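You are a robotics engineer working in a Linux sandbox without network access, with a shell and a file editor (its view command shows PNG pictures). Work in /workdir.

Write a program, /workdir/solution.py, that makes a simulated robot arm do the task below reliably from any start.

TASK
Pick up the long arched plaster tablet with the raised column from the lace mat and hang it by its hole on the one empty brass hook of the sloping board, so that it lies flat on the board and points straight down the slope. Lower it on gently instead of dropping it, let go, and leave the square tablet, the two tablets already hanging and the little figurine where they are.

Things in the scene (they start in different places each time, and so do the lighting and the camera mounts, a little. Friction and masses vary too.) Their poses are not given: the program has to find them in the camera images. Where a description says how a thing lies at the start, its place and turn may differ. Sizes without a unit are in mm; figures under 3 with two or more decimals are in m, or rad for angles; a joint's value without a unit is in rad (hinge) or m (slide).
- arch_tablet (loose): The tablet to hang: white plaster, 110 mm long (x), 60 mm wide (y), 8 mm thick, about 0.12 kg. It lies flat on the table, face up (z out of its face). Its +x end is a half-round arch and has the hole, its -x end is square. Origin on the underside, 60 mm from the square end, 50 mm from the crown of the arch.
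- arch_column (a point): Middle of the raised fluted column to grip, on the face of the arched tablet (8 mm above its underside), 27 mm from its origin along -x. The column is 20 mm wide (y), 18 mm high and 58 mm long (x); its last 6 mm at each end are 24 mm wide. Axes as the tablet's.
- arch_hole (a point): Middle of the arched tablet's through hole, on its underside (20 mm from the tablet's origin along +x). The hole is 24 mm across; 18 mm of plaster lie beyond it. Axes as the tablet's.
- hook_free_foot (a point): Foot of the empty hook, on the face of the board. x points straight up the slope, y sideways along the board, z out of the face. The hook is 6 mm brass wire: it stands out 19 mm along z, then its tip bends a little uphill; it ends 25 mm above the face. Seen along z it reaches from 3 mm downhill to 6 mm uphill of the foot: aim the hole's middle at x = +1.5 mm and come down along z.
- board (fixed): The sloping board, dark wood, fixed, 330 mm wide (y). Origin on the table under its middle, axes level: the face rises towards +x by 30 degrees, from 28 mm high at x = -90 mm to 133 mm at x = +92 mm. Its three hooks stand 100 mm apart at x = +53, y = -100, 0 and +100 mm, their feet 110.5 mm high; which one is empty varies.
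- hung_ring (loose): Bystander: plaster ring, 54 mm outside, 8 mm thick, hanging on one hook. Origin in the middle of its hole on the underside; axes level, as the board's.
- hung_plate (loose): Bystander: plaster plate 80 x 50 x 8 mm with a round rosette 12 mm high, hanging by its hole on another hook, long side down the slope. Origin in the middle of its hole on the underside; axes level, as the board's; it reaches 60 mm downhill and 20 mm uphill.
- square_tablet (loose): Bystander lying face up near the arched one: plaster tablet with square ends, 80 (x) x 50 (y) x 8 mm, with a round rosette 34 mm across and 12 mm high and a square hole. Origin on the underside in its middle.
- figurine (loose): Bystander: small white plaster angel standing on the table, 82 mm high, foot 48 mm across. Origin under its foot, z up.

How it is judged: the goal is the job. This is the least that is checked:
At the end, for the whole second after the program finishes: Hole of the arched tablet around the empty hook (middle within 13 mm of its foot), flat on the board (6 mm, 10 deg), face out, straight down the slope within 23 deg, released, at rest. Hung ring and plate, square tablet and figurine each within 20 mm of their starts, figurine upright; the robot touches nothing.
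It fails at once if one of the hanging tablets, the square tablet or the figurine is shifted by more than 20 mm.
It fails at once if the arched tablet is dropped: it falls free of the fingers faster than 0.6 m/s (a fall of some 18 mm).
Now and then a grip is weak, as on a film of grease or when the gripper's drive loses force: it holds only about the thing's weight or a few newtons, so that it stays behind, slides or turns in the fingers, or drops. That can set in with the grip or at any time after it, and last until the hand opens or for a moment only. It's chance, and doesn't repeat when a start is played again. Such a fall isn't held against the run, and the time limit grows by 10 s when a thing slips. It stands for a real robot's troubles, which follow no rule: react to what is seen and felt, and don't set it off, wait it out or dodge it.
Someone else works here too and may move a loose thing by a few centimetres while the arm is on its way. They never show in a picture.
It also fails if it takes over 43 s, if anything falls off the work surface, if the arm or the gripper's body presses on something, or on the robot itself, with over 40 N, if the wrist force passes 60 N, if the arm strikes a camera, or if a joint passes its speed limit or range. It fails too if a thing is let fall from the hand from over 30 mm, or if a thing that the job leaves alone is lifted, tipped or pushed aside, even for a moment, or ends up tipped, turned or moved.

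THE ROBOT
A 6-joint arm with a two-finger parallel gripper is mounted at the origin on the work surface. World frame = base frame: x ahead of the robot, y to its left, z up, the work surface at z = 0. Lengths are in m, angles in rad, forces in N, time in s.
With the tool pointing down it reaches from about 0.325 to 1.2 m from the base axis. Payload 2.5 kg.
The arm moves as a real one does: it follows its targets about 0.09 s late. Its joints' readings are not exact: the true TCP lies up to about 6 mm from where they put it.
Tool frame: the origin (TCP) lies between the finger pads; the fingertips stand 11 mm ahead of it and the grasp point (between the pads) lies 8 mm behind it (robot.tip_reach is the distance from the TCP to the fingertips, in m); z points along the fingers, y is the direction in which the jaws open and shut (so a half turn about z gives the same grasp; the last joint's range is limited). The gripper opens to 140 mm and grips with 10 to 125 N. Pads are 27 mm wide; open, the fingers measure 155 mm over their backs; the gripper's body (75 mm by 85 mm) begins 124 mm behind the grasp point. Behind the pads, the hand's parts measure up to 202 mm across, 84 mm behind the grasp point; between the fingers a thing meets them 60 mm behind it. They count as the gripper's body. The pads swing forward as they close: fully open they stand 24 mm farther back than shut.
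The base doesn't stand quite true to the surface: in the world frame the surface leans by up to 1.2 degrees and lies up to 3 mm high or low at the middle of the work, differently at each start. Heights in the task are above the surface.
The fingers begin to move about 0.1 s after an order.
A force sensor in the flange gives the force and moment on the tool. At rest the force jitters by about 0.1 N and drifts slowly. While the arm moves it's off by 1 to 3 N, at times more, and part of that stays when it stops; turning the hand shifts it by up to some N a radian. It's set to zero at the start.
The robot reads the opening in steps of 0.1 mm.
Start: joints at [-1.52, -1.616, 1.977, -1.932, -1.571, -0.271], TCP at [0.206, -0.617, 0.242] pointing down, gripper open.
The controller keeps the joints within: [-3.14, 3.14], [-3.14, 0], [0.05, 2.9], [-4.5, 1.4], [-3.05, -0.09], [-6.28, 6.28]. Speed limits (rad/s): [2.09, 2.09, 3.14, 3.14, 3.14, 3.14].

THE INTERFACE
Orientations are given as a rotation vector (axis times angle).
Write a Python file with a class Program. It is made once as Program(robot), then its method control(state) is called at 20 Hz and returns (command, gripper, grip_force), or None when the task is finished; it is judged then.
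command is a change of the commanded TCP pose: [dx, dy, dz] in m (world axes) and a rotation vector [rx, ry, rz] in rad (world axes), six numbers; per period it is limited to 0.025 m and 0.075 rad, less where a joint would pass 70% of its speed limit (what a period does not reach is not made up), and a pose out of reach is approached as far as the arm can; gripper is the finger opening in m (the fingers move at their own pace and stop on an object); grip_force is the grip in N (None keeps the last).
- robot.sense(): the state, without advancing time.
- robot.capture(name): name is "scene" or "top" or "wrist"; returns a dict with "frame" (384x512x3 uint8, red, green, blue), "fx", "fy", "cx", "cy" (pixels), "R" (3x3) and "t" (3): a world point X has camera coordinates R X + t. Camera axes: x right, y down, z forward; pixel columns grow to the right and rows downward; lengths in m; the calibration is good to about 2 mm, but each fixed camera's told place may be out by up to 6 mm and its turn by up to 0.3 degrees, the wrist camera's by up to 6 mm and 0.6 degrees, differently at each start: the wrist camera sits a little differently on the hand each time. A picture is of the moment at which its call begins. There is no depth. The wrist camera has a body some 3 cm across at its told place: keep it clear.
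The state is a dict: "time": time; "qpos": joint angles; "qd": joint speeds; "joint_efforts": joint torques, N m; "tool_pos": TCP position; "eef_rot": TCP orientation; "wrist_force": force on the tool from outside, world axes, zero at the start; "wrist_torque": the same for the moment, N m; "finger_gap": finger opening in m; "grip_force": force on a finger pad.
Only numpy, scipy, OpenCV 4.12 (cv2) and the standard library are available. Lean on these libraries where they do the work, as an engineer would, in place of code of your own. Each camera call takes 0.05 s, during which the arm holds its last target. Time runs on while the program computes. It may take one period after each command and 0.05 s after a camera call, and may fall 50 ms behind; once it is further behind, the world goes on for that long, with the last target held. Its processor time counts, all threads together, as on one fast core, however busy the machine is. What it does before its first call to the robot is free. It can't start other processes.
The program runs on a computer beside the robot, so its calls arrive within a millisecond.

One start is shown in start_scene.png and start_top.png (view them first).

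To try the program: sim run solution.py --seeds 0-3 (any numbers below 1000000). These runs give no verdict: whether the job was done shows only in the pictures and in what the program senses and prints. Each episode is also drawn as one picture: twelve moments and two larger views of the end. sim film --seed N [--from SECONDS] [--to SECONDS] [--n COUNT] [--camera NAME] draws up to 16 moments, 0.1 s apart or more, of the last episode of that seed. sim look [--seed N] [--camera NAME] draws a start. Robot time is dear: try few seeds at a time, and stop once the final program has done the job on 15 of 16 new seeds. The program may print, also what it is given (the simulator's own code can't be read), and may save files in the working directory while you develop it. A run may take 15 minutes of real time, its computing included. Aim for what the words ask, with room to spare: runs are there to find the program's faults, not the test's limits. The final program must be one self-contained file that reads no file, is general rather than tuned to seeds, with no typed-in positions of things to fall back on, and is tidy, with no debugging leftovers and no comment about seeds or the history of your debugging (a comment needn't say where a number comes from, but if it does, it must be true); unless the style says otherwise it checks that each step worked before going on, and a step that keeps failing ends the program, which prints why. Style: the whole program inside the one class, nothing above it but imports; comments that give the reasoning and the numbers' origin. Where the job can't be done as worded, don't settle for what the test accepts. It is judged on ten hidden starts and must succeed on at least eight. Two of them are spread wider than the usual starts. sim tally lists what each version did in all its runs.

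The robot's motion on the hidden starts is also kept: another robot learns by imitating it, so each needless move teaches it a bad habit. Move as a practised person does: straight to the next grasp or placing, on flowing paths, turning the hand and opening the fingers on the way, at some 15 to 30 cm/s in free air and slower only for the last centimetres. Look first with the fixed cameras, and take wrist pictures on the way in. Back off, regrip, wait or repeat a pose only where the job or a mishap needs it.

View /workdir/start_scene.png

View /workdir/start_top.png

```bash
cd /workdir; ls -la; sim --help; sim run --help; sim look --help; sim film --help; nproc; python3 -V; python3 -c "import matplotlib"
```

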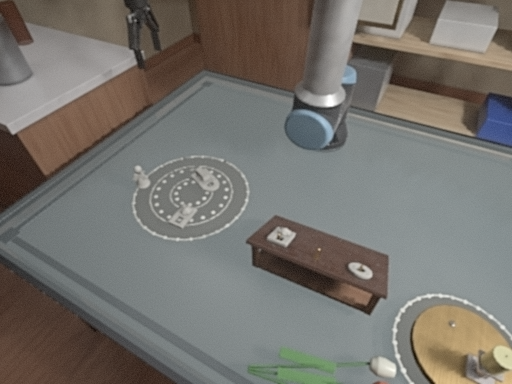

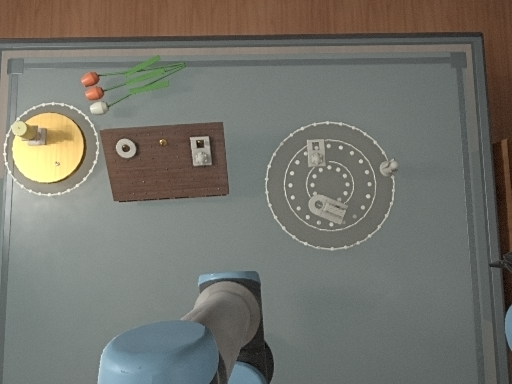

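```text
total 540
drwxr-xr-x  3 agent agent   4096 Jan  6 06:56 .
drwxr-xr-x 23 root  root    4096 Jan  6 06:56 ..
drwxr-xr-x  2 agent agent   4096 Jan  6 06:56 pics
-rw-r--r--  1 agent agent 277052 Jan  1  1970 start_scene.png
-rw-r--r--  1 agent agent 260228 Jan  1  1970 start_top.png
usage: sim [-h] {run,look,film,tally} ...

positional arguments:
  {run,look,film,tally}

options:
  -h, --help            show this help message and exit
usage: sim run [-h] [--seeds SEEDS] [--film] program

positional arguments:
  program

options:
  -h, --help     show this help message and exit
  --seeds SEEDS
  --film
usage: sim look [-h] [--seed SEED] [--camera CAMERA]

options:
  -h, --help       show this help message and exit
  --seed SEED
  --camera CAMERA
usage: sim film [-h] [--seed SEED] [--from START] [--to STOP] [--n N]
                [--camera CAMERA]

options:
  -h, --help       show this help message and exit
  --seed SEED
  --from START
  --to STOP
  --n N
  --camera CAMERA
4
Python 3.13.15
Traceback (most recent call last):
  File "<string>", line 1, in <module>
    import matplotlib
ModuleNotFoundError: No module named 'matplotlib'
```

```bash
cd /workdir; for s in 1 2 3; do sim look --seed $s; done; sim look --seed 1 --camera wrist; ls pics; sim tally
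```

```bash
cd /workdir; mkdir -p d; cat > grab.py <<'E'
import numpy as np, pickle, os, time
class Program:
    def __init__(s, robot): s.r=robot
    def control(s, st):
        d={n:s.r.capture(n) for n in ("top","scene","wrist")}
        d['st']=st
        k=len(os.listdir('/workdir/d'))
        pickle.dump(d,open('/workdir/d/s%03d.pkl'%k,'wb'))
        np.set_printoptions(precision=4,suppress=True)
        if k<2:
            print(st, [a for a in dir(s.r) if a[0]!='_'], s.r.tip_reach)
            for n in ("top","scene","wrist"):
                c=d[n]; print(n,{a:c[a] for a in c if a!='frame'}, -np.array(c['R']).T@c['t'])
        return None
E
time sim run grab.py --seeds 0-1; ls d pics
```

```text
picture: /workdir/pics/look_1.png
picture: /workdir/pics/look_2.png
picture: /workdir/pics/look_3.png
picture: /workdir/pics/look_4.png
look_1.png
look_2.png
look_3.png
look_4.png
no runs yet
```

```text
seed 0: ran (1.45 s)
  peaks (forces smoothed over 0.04 s; joint_speed as a share of its limit): {'wrist_N': 0.06, 'joint_speed': 0.0}
  printed:
    {'time': 0.0, 'qpos': array([-1.52  , -1.6163,  1.9774, -1.9319, -1.5708, -0.271 ]), 'qd': array([ 0.0004, -0.    , -0.0008, -0.0002, -0.0003,  0.0001]), 'joint_efforts': array([ -0.3437, -39.2975, -44.9412,  -4.3283,  -0.0071,   0.0133]), 'tool_pos': array([ 0.2056, -0.6166,  0.2422]), 'eef_rot': array([-2.5486,  1.8368,  0.    ]), 'wrist_force': array([0., 0., 0.]), 'wrist_torque': array([-0.0001, -0.0008,  0.0005]), 'grip_force': 0.0, 'finger_gap': 0.139995} ['PlanningError', 'capture', 'sense', 'tip_reach'] 0.011
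    top {'fx': 431.2751022861455, 'fy': 431.2751022861455, 'cx': 257.4040381324716, 'cy': 188.6805990365302, 'R': array([[-0.0073, -0.9999, -0.0092],
           [-0.99  ,  0.0085, -0.1409],
           [ 0.141 ,  0.0081, -0.99  ]]), 't': array([-0.0476,  0.5051,  1.1644])} [ 0.3355 -0.0613  1.2235]
    scene {'fx': 318.88448367957227, 'fy': 318.88448367957227, 'cx': 254.2864797715325, 'cy': 193.52626584138758, 'R': array([[-0.5192,  0.8545,  0.0175],
           [ 0.6375,  0.4008, -0.658 ],
           [-0.5692, -0.3304, -0.7528]]), 't': array([ 0.2799, -0.236 ,  1.2772])} [1.0228 0.2775 0.8014]
    wrist {'fx': 350.2349686581876, 'fy': 350.2349686581876, 'cx': 253.5333364130339, 'cy': 190.64405398180477, 'R': array([[-0.9481, -0.318 ,  0.0003],
           [-0.3082,  0.9192,  0.245 ],
           [-0.0782,  0.2321, -0.9695]]), 't': array([0.0161, 0.5974, 0.6199])} [ 0.2479 -0.6879  0.4547]
seed 1: ran (1.45 s)
  peaks (forces smoothed over 0.04 s; joint_speed as a share of its limit): {'wrist_N': 0.03, 'joint_speed': 0.0}
  printed:
    {'time': 0.0, 'qpos': array([-1.52  , -1.6163,  1.9774, -1.9319, -1.5708, -0.271 ]), 'qd': array([-0.0001,  0.0001, -0.0007,  0.0002,  0.0008,  0.0007]), 'joint_efforts': array([  0.7263, -40.2408, -44.7247,  -4.2964,   0.0696,   0.0311]), 'tool_pos': array([ 0.2056, -0.6167,  0.2422]), 'eef_rot': array([ 2.5486, -1.8369,  0.    ]), 'wrist_force': array([0., 0., 0.]), 'wrist_torque': array([0.0088, 0.0059, 0.0033]), 'grip_force': 0.0, 'finger_gap': 0.139995} ['PlanningError', 'capture', 'sense', 'tip_reach'] 0.011
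    top {'fx': 431.2751022861455, 'fy': 431.2751022861455, 'cx': 257.4040381324716, 'cy': 188.6805990365302, 'R': array([[-0.02  , -0.9998, -0.0023],
           [-0.9908,  0.0201, -0.1338],
           [ 0.1338, -0.0004, -0.991 ]]), 't': array([-0.0261,  0.5022,  1.1881])} [ 0.3382 -0.0357  1.2445]
    scene {'fx': 318.88448367957227, 'fy': 318.88448367957227, 'cx': 254.2864797715325, 'cy': 193.52626584138758, 'R': array([[-0.4799,  0.8772,  0.0136],
           [ 0.6374,  0.3592, -0.6816],
           [-0.6028, -0.3185, -0.7316]]), 't': array([ 0.2547, -0.2475,  1.2571])} [1.0378 0.2658 0.7475]
    wrist {'fx': 350.2349686581876, 'fy': 350.2349686581876, 'cx': 253.5333364130339, 'cy': 190.64405398180477, 'R': array([[-0.9481, -0.318 ,  0.0003],
           [-0.3082,  0.9192,  0.245 ],
           [-0.0782,  0.2321, -0.9695]]), 't': array([0.0161, 0.5974, 0.6199])} [ 0.2479 -0.6879  0.4547]
2 run
d:
s000.pkl
s001.pkl

pics:
look_1.png
look_2.png
look_3.png
look_4.png

real	0m4.288s
user	0m0.040s
sys	0m0.006s
```

View /workdir/pics/look_1.png

View /workdir/pics/look_2.png

View /workdir/pics/look_4.png

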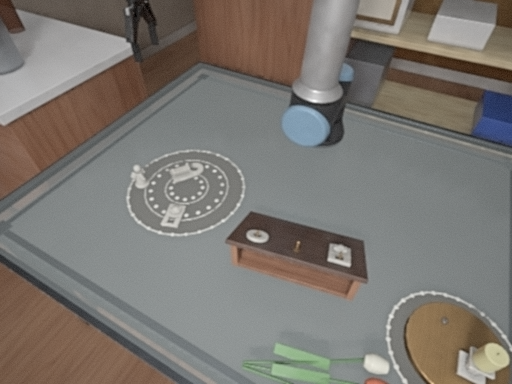

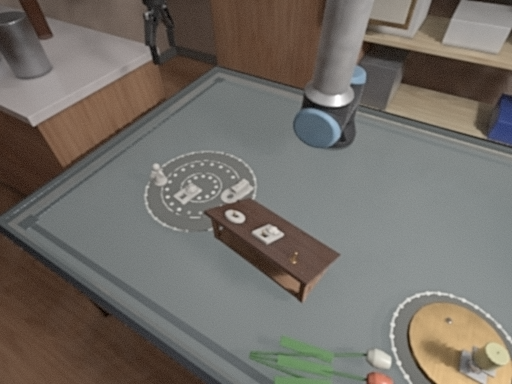

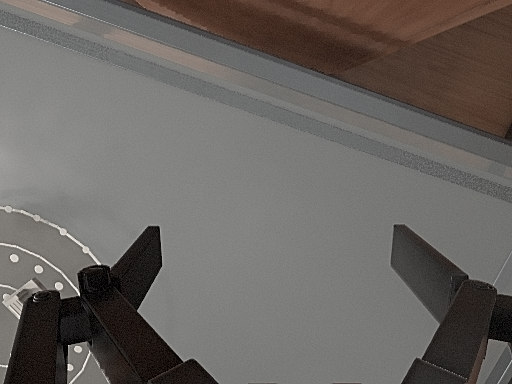

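```bash
cd /workdir; sim run grab.py --seeds 2-11 | grep -c ran; cat > mont.py <<'E'
import pickle,cv2,numpy as np,glob
fs=sorted(glob.glob('d/s*.pkl'))
ims=[pickle.load(open(f,'rb'))['top']['frame'][20:290,:,::-1] for f in fs]
cv2.imwrite('m.png',np.vstack([np.hstack(ims[i:i+3]) for i in range(0,12,3)]))
E
python3 mont.py
```

View /workdir/m.png

```text
10
```

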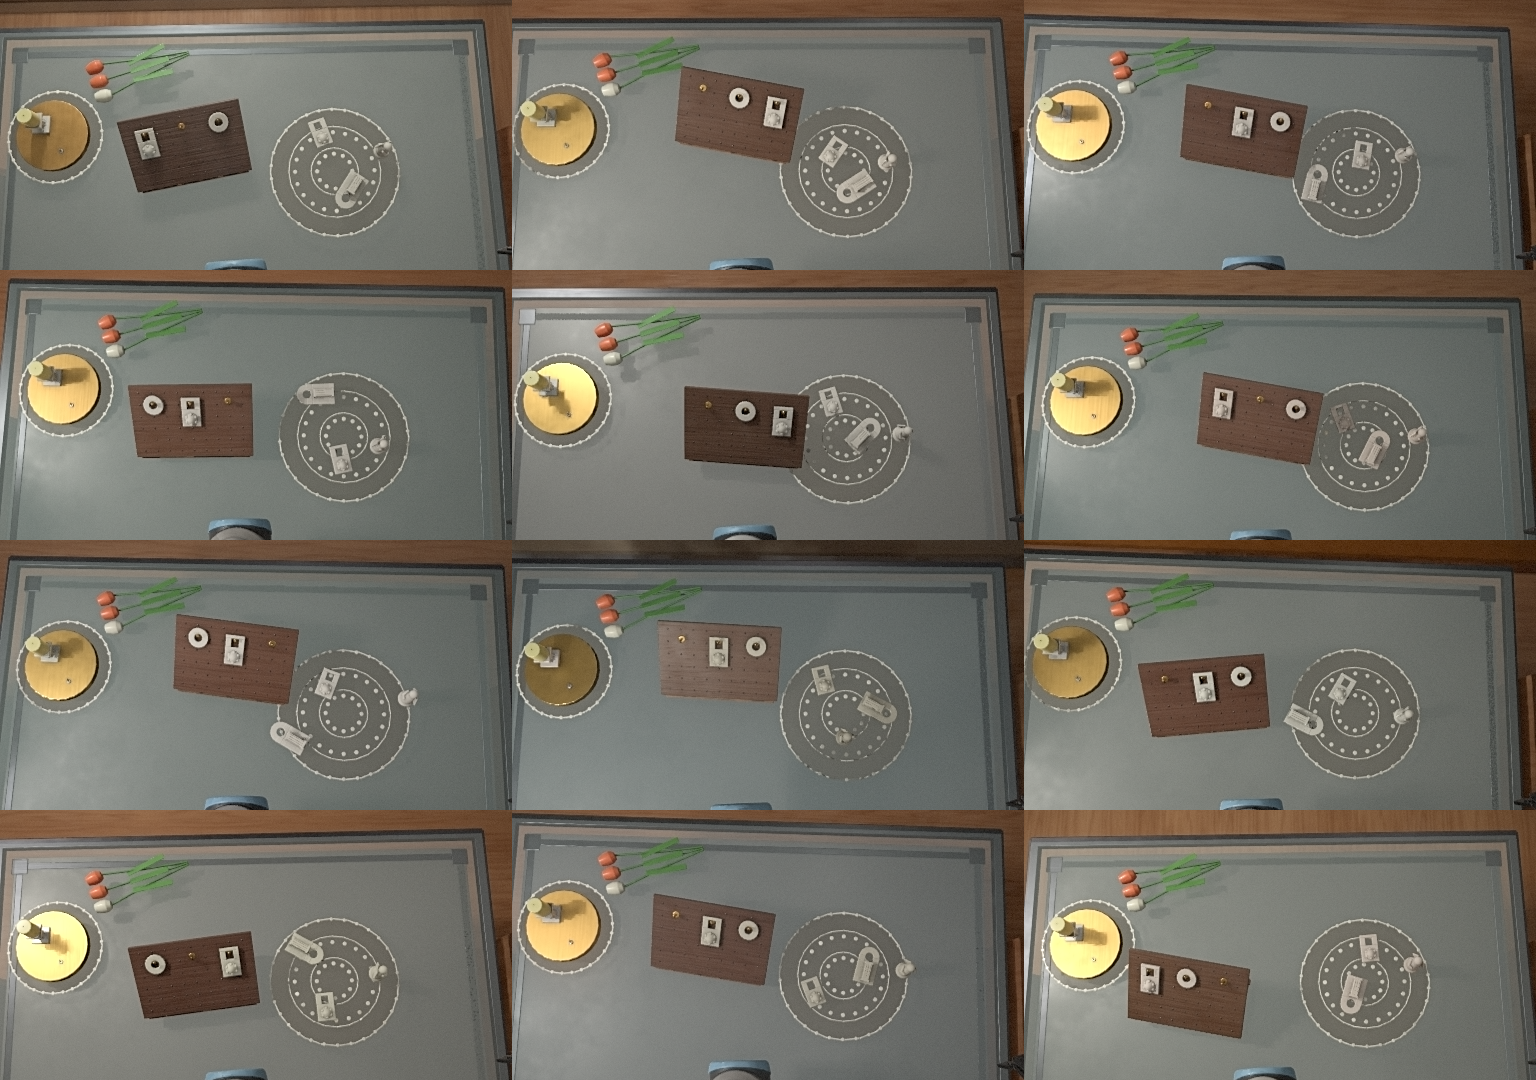

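```bash
cd /workdir; cat > mont.py <<'E'
import pickle,cv2,numpy as np,glob
fs=sorted(glob.glob('d/s*.pkl'))
ims=[cv2.resize(pickle.load(open(fs[i],'rb'))['top']['frame'][75:265,110:430,::-1],None,fx=3,fy=3,interpolation=cv2.INTER_CUBIC) for i in (0,2,5,7)]
cv2.imwrite('m.png',np.vstack([np.hstack(ims[i:i+2]) for i in range(0,4,2)]))
from scipy.spatial.transform import Rotation as Ro
d=pickle.load(open(fs[0],'rb'));st=d['st'];w=d['wrist']
T=Ro.from_rotvec(st['eef_rot']).as_matrix()
np.set_printoptions(precision=4,suppress=True)
print(T,'\n',T.T@w['R'].T,T.T@(-w['R'].T@w['t']-st['tool_pos']))
E
python3 mont.py
```

View /workdir/m.png

```text
[[ 0.3163 -0.9487  0.    ]
 [-0.9487 -0.3163 -0.    ]
 [ 0.      0.     -1.    ]] 
 [[ 0.0018 -0.9695 -0.245 ]
 [ 1.      0.0017  0.0008]
 [-0.0003 -0.245   0.9695]] [ 0.081  -0.0176 -0.2125]
```

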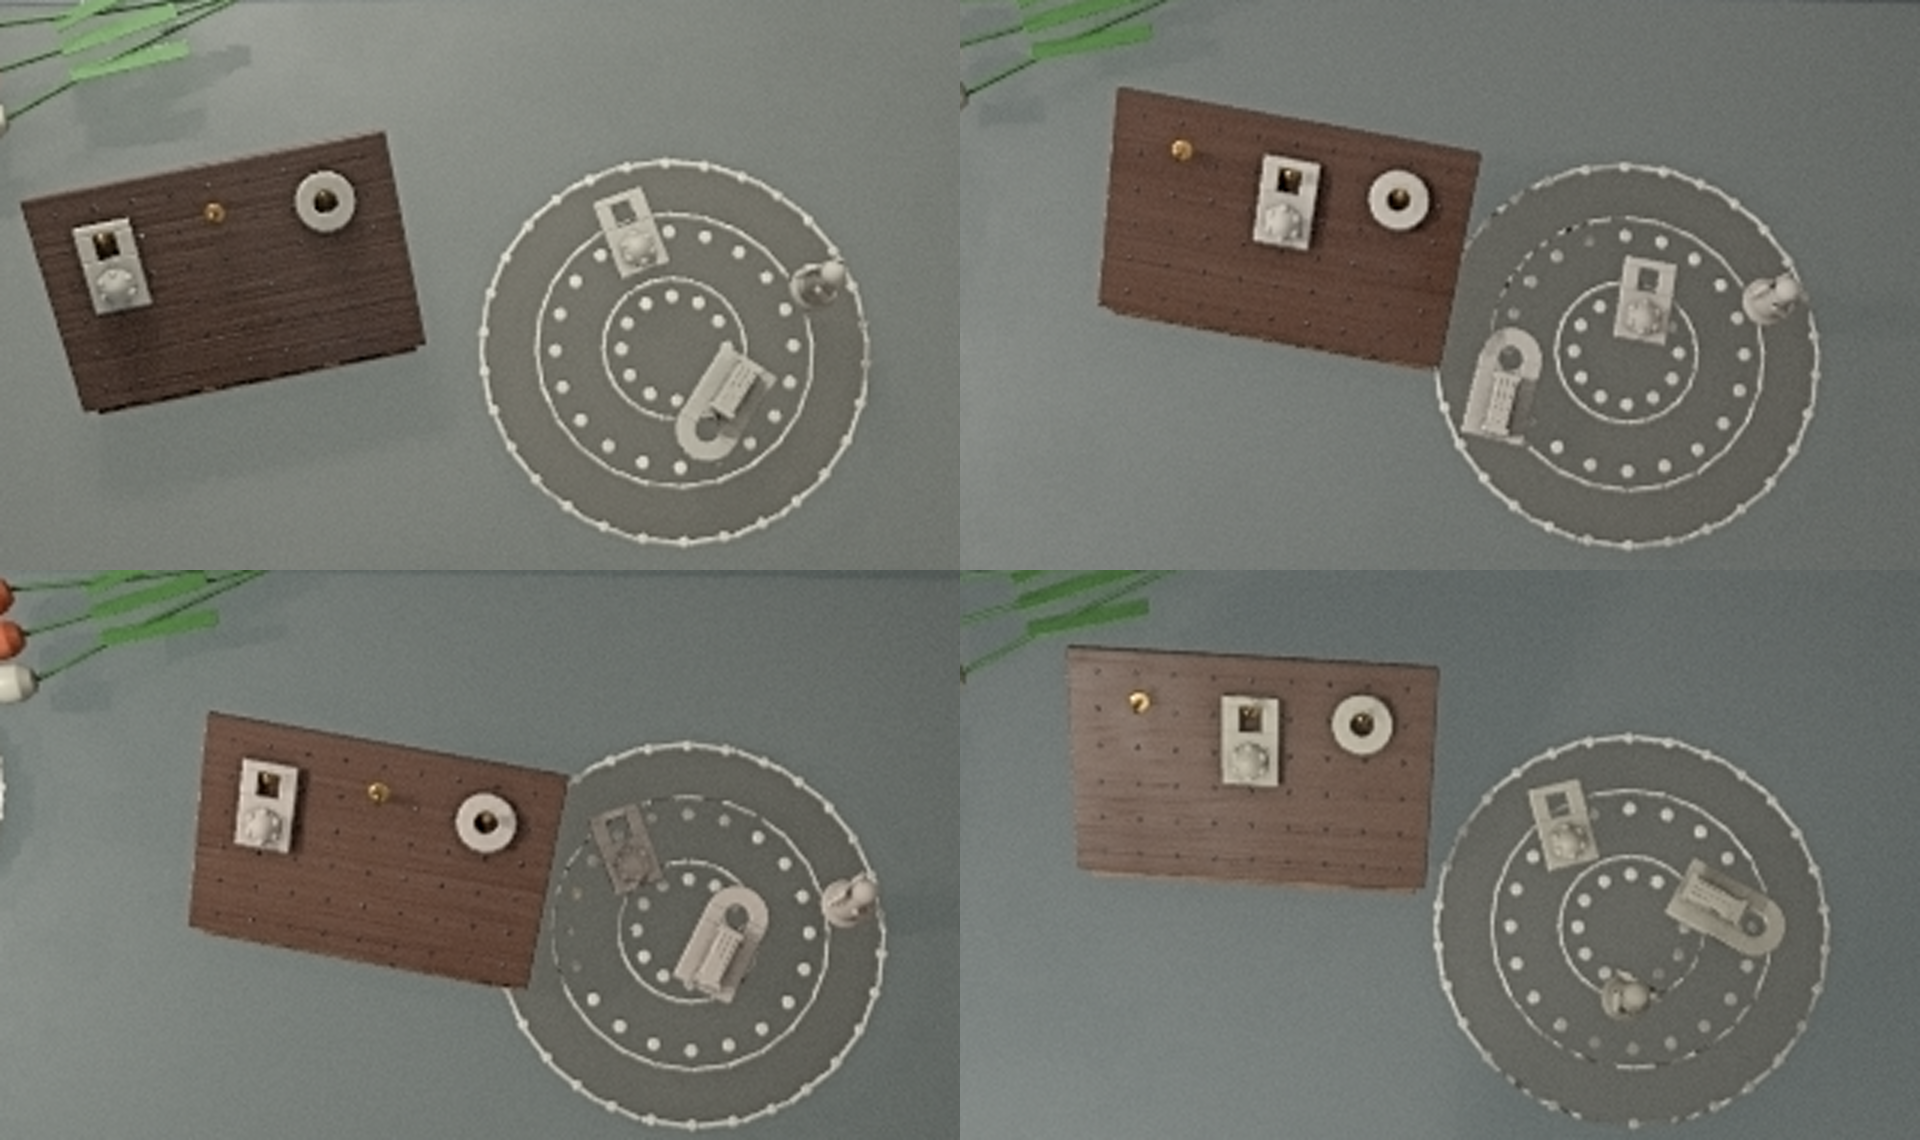

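```bash
cd /workdir; cat > mont.py <<'E'
import pickle,cv2,numpy as np,glob
fs=sorted(glob.glob('d/s*.pkl'))
ims=[]
for f in fs:
    im=pickle.load(open(f,'rb'))['wrist']['frame'][200:320,:,::-1]
    im=(255*(im/255)**0.7).astype(np.uint8)
    ims.append(cv2.resize(np.hstack([im[:,90:190],im[:,370:470]]),None,fx=3,fy=3,interpolation=cv2.INTER_CUBIC))
cv2.imwrite('m.png',np.vstack([np.hstack(ims[i:i+3]) for i in range(0,12,3)]))
E
python3 mont.py
```

View /workdir/m.png

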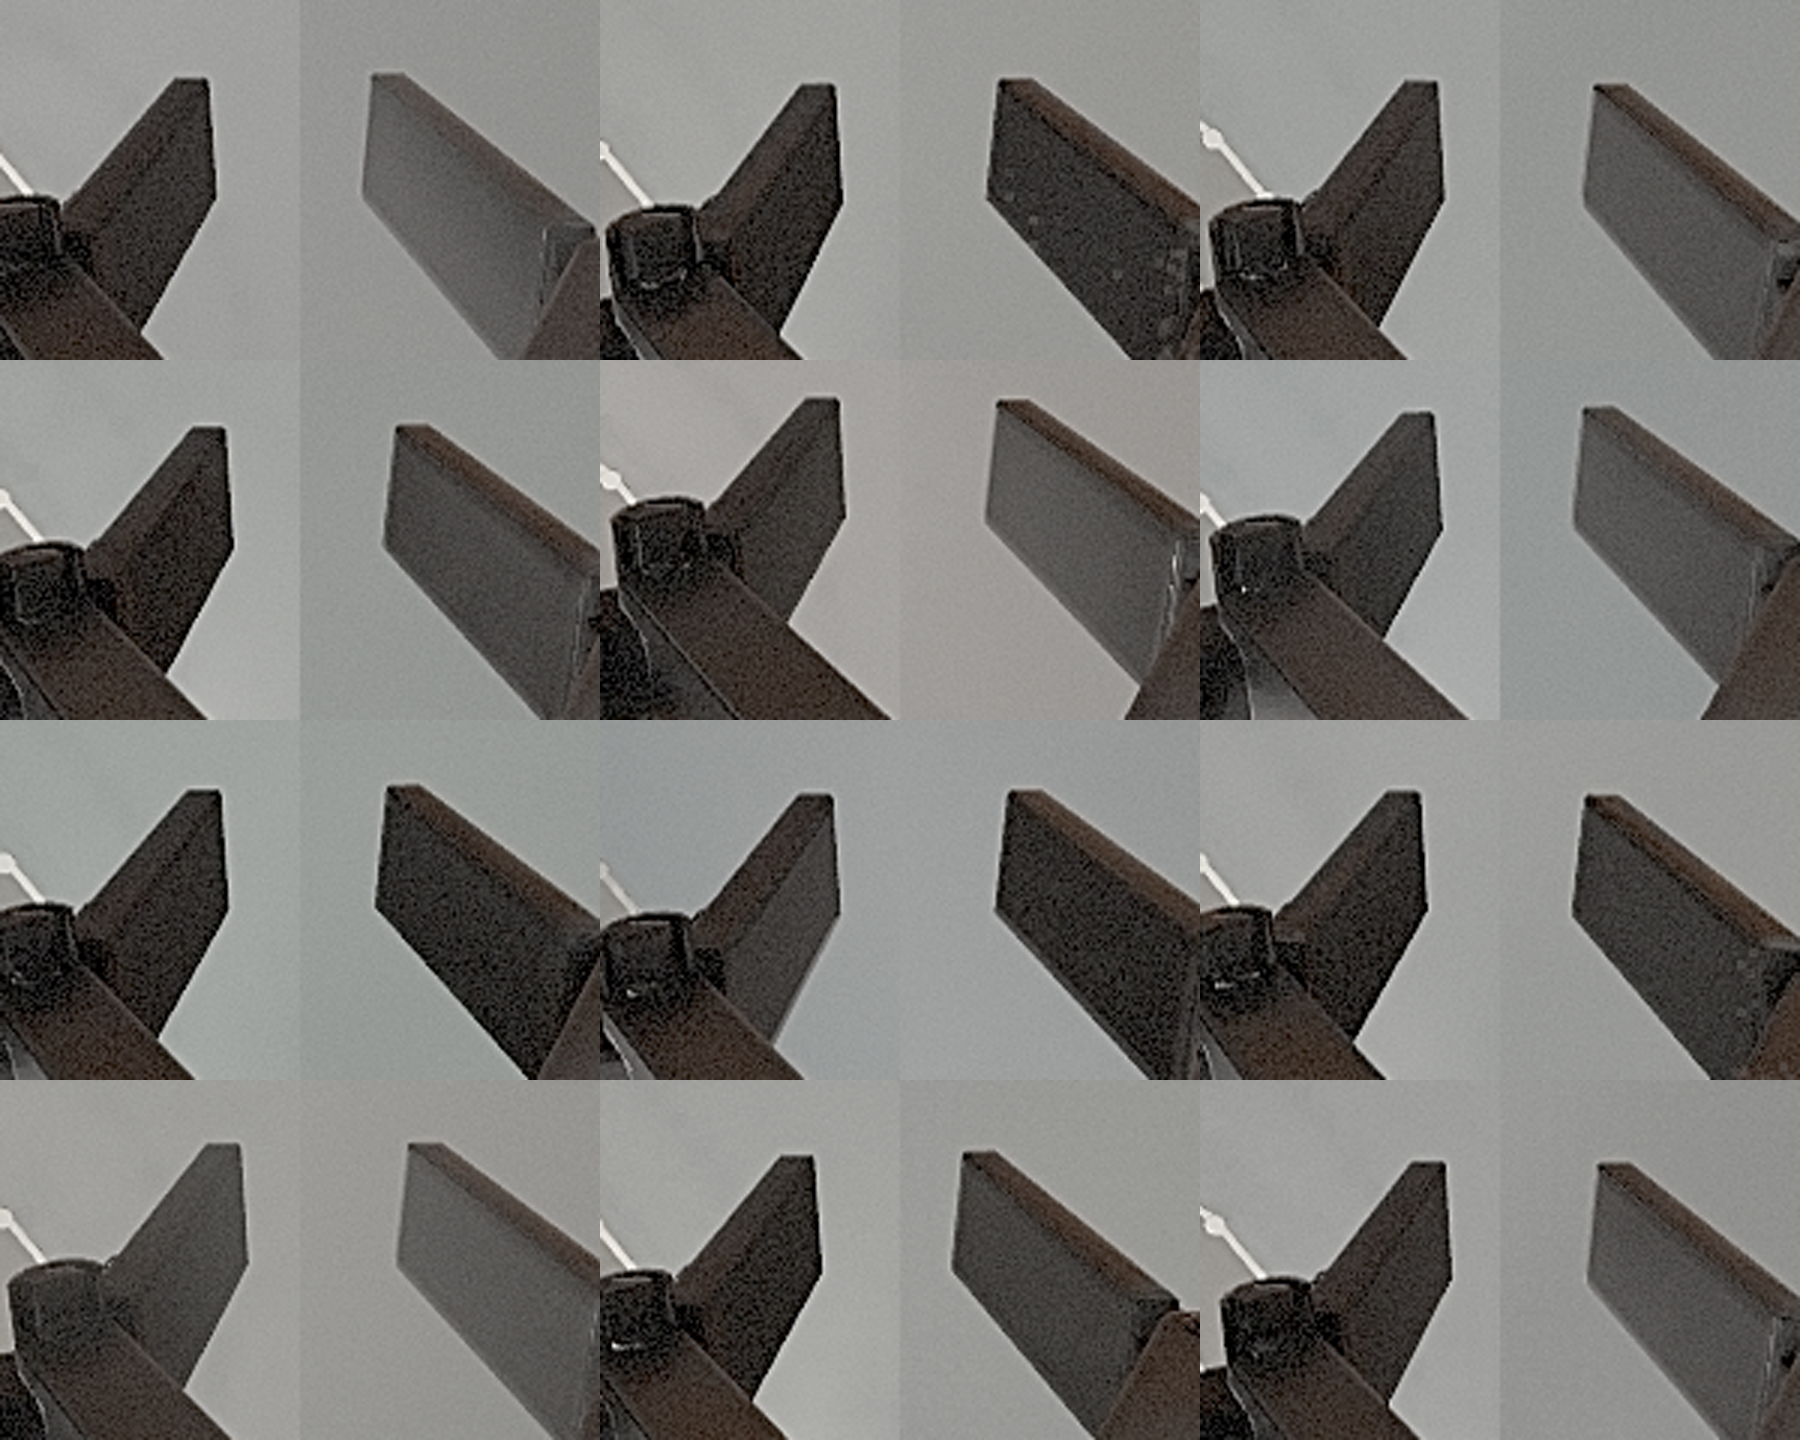

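```bash
cd /workdir; cat > vis.py <<'E'
import cv2
import numpy as np
from scipy.spatial.transform import Rotation

class V:
    @staticmethod
    def pose(pos=(0, 0, 0), rotvec=(0, 0, 0)):
        T = np.eye(4)
        T[:3, :3] = cv2.Rodrigues(np.array(rotvec, float))[0]
        T[:3, 3] = pos
        return T
    @staticmethod
    def apply(T, p):
        return np.asarray(p) @ T[:3, :3].T + T[:3, 3]
    @staticmethod
    def offset(A, B):
        D = np.linalg.inv(A) @ B
        return np.r_[D[:3, 3], Rotation.from_matrix(D[:3, :3]).as_rotvec()]
    @staticmethod
    def line(a, b, n, inward):
        return np.hstack([np.linspace(a, b, n), np.tile(np.subtract(b, a) / np.linalg.norm(np.subtract(b, a)), (n, 1)), np.tile(inward, (n, 1))])
    @staticmethod
    def arc(c, r, a0, a1, n, sign):
        a = np.linspace(a0, a1, n)
        out = np.c_[np.cos(a), np.sin(a), 0 * a]
        return np.hstack([c + r * out, np.cross([0, 0, 1], out), sign * out])
    def view(self, shot):
        E = np.eye(4); E[:3, :3], E[:3, 3] = shot['R'], shot['t']
        K = np.array([[shot['fx'], 0, shot['cx']], [0, shot['fy'], shot['cy']], [0, 0, 1]])
        rgb = cv2.GaussianBlur(shot['frame'].astype(np.float32), (0, 0), 0.8)
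        return dict(K=K, E=E, rgb=rgb, grey=cv2.cvtColor(rgb, cv2.COLOR_RGB2GRAY))
    def project(self, v, p):
        c = self.apply(v['E'], p) @ v['K'].T
        return c[..., :2] / np.maximum(c[..., 2:], 1e-3)
    def rectify(self, v, key, plane, half, res):
        n = np.round(np.array(half) / res).astype(int)
        S = np.array([[res, 0, -n[0] * res], [0, res, -n[1] * res], [0, 0, 0], [0, 0, 1]])
        H = v['K'] @ (v['E'] @ plane)[:3] @ S
        return cv2.warpPerspective(v[key], H, tuple(2 * n + 1), flags=cv2.INTER_LINEAR | cv2.WARP_INVERSE_MAP, borderMode=cv2.BORDER_REPLICATE), n
    def __init__(s):
        z = .008
        s.outline = np.vstack([s.line((-.057, .03, z), (.018, .03, z), 22, (0, -1, 0)), s.line((-.057, -.03, z), (.018, -.03, z), 22, (0, 1, 0)),
            s.line((-.06, -.027, z), (-.06, .027, z), 14, (1, 0, 0)), s.arc((.02, 0, z), .03, -1.55, 1.55, 30, -1), s.arc((.02, 0, z), .012, 0, 6.05, 26, 1)])
        s.res = .0025
        s.templates = []
        for a in np.arange(60) * 2 * np.pi / 60:
            R = s.pose(rotvec=(0, 0, a))[:2, :2]
            p = s.outline[:, :2] @ R.T / s.res + 29
            n = s.outline[:, 6:8] @ R.T
            t = np.zeros((59, 59, 2), np.float32)
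            i = np.floor(p).astype(int); f = p - i
            for dx in (0, 1):
                for dy in (0, 1):
                    np.add.at(t, (i[:, 1] + dy, i[:, 0] + dx), n * (abs(1 - dx - f[:, 0]) * abs(1 - dy - f[:, 1]))[:, None] / len(p))
            s.templates.append((a, t))
    def search(s, v, plane, half, spread=np.pi, count=1):
        img, n = s.rectify(v, 'grey', plane @ s.pose((0, 0, .008)), np.add(half, 29 * s.res), s.res)
        g = np.dstack([cv2.Sobel(img, -1, 1, 0), cv2.Sobel(img, -1, 0, 1)]) / 8
        g /= np.sqrt((g * g).sum(2, keepdims=True) + 2.5 ** 2)
        out = []
        for a, t in s.templates:
            if min(a, 2 * np.pi - a) <= spread:
                _, sc, _, at = cv2.minMaxLoc(cv2.matchTemplate(g, t, cv2.TM_CCORR))
                out.append((sc, plane @ s.pose((*((at - n + 29) * s.res), 0), (0, 0, a))))
        return sorted(out, key=lambda c: -c[0])
E
cat > t1.py <<'E'
import pickle,glob,time
from vis import *
cv2.setNumThreads(1)
s=V()
for f in sorted(glob.glob('d/s*.pkl')):
    d=pickle.load(open(f,'rb')); v=s.view(d['top'])
    t=time.time(); o=s.search(v,s.pose((.62,0,0)),(.3,.6)); t=time.time()-t
    b=o[0]; o2=[c for c in o if np.linalg.norm(c[1][:2,3]-b[1][:2,3])>.04][0]
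    o3=[c for c in o if c[1][:3,0]@b[1][:3,0]<.8][0]
    print(f,'%.2f'%t,'%.2f'%b[0],s.offset(np.eye(4),b[1])[[0,1,5]].round(3),'other %.2f'%o2[0],o2[1][:2,3].round(2),'turned %.2f'%o3[0])
E
python3 t1.py
```

```text
d/s000.pkl 0.52 0.83 [ 0.432 -0.298  2.513] other 0.71 [0.65 0.06] turned 0.71
d/s001.pkl 0.51 0.95 [ 0.45  -0.288  2.094] other 0.69 [ 0.67 -0.07] turned 0.69
d/s002.pkl 0.52 0.90 [ 0.478 -0.15  -0.209] other 0.68 [0.65 0.07] turned 0.67
d/s003.pkl 0.50 0.96 [ 0.622 -0.185  1.571] other 0.69 [0.56 0.17] turned 0.69
d/s004.pkl 0.51 0.84 [ 0.51  -0.322 -0.733] other 0.76 [ 0.55 -0.08] turned 0.69
d/s005.pkl 0.48 0.92 [ 0.49  -0.305 -0.524] other 0.75 [0.61 0.14] turned 0.58
d/s006.pkl 0.49 0.96 [ 0.43  -0.11   1.047] other 0.79 [0.68 0.05] turned 0.79
d/s007.pkl 0.48 0.90 [ 0.512 -0.37  -2.094] other 0.70 [0.67 0.1 ] turned 0.70
d/s008.pkl 0.50 0.94 [ 0.47 -0.13 -1.99] other 0.72 [0.56 0.16] turned 0.72
d/s009.pkl 0.51 0.94 [ 0.595 -0.19  -2.094] other 0.70 [0.57 0.04] turned 0.70
d/s010.pkl 0.54 0.89 [ 0.535 -0.338 -0.209] other 0.73 [0.62 0.12] turned 0.63
d/s011.pkl 0.55 0.95 [ 0.45  -0.232  2.827] other 0.78 [0.5  0.36] turned 0.78
```

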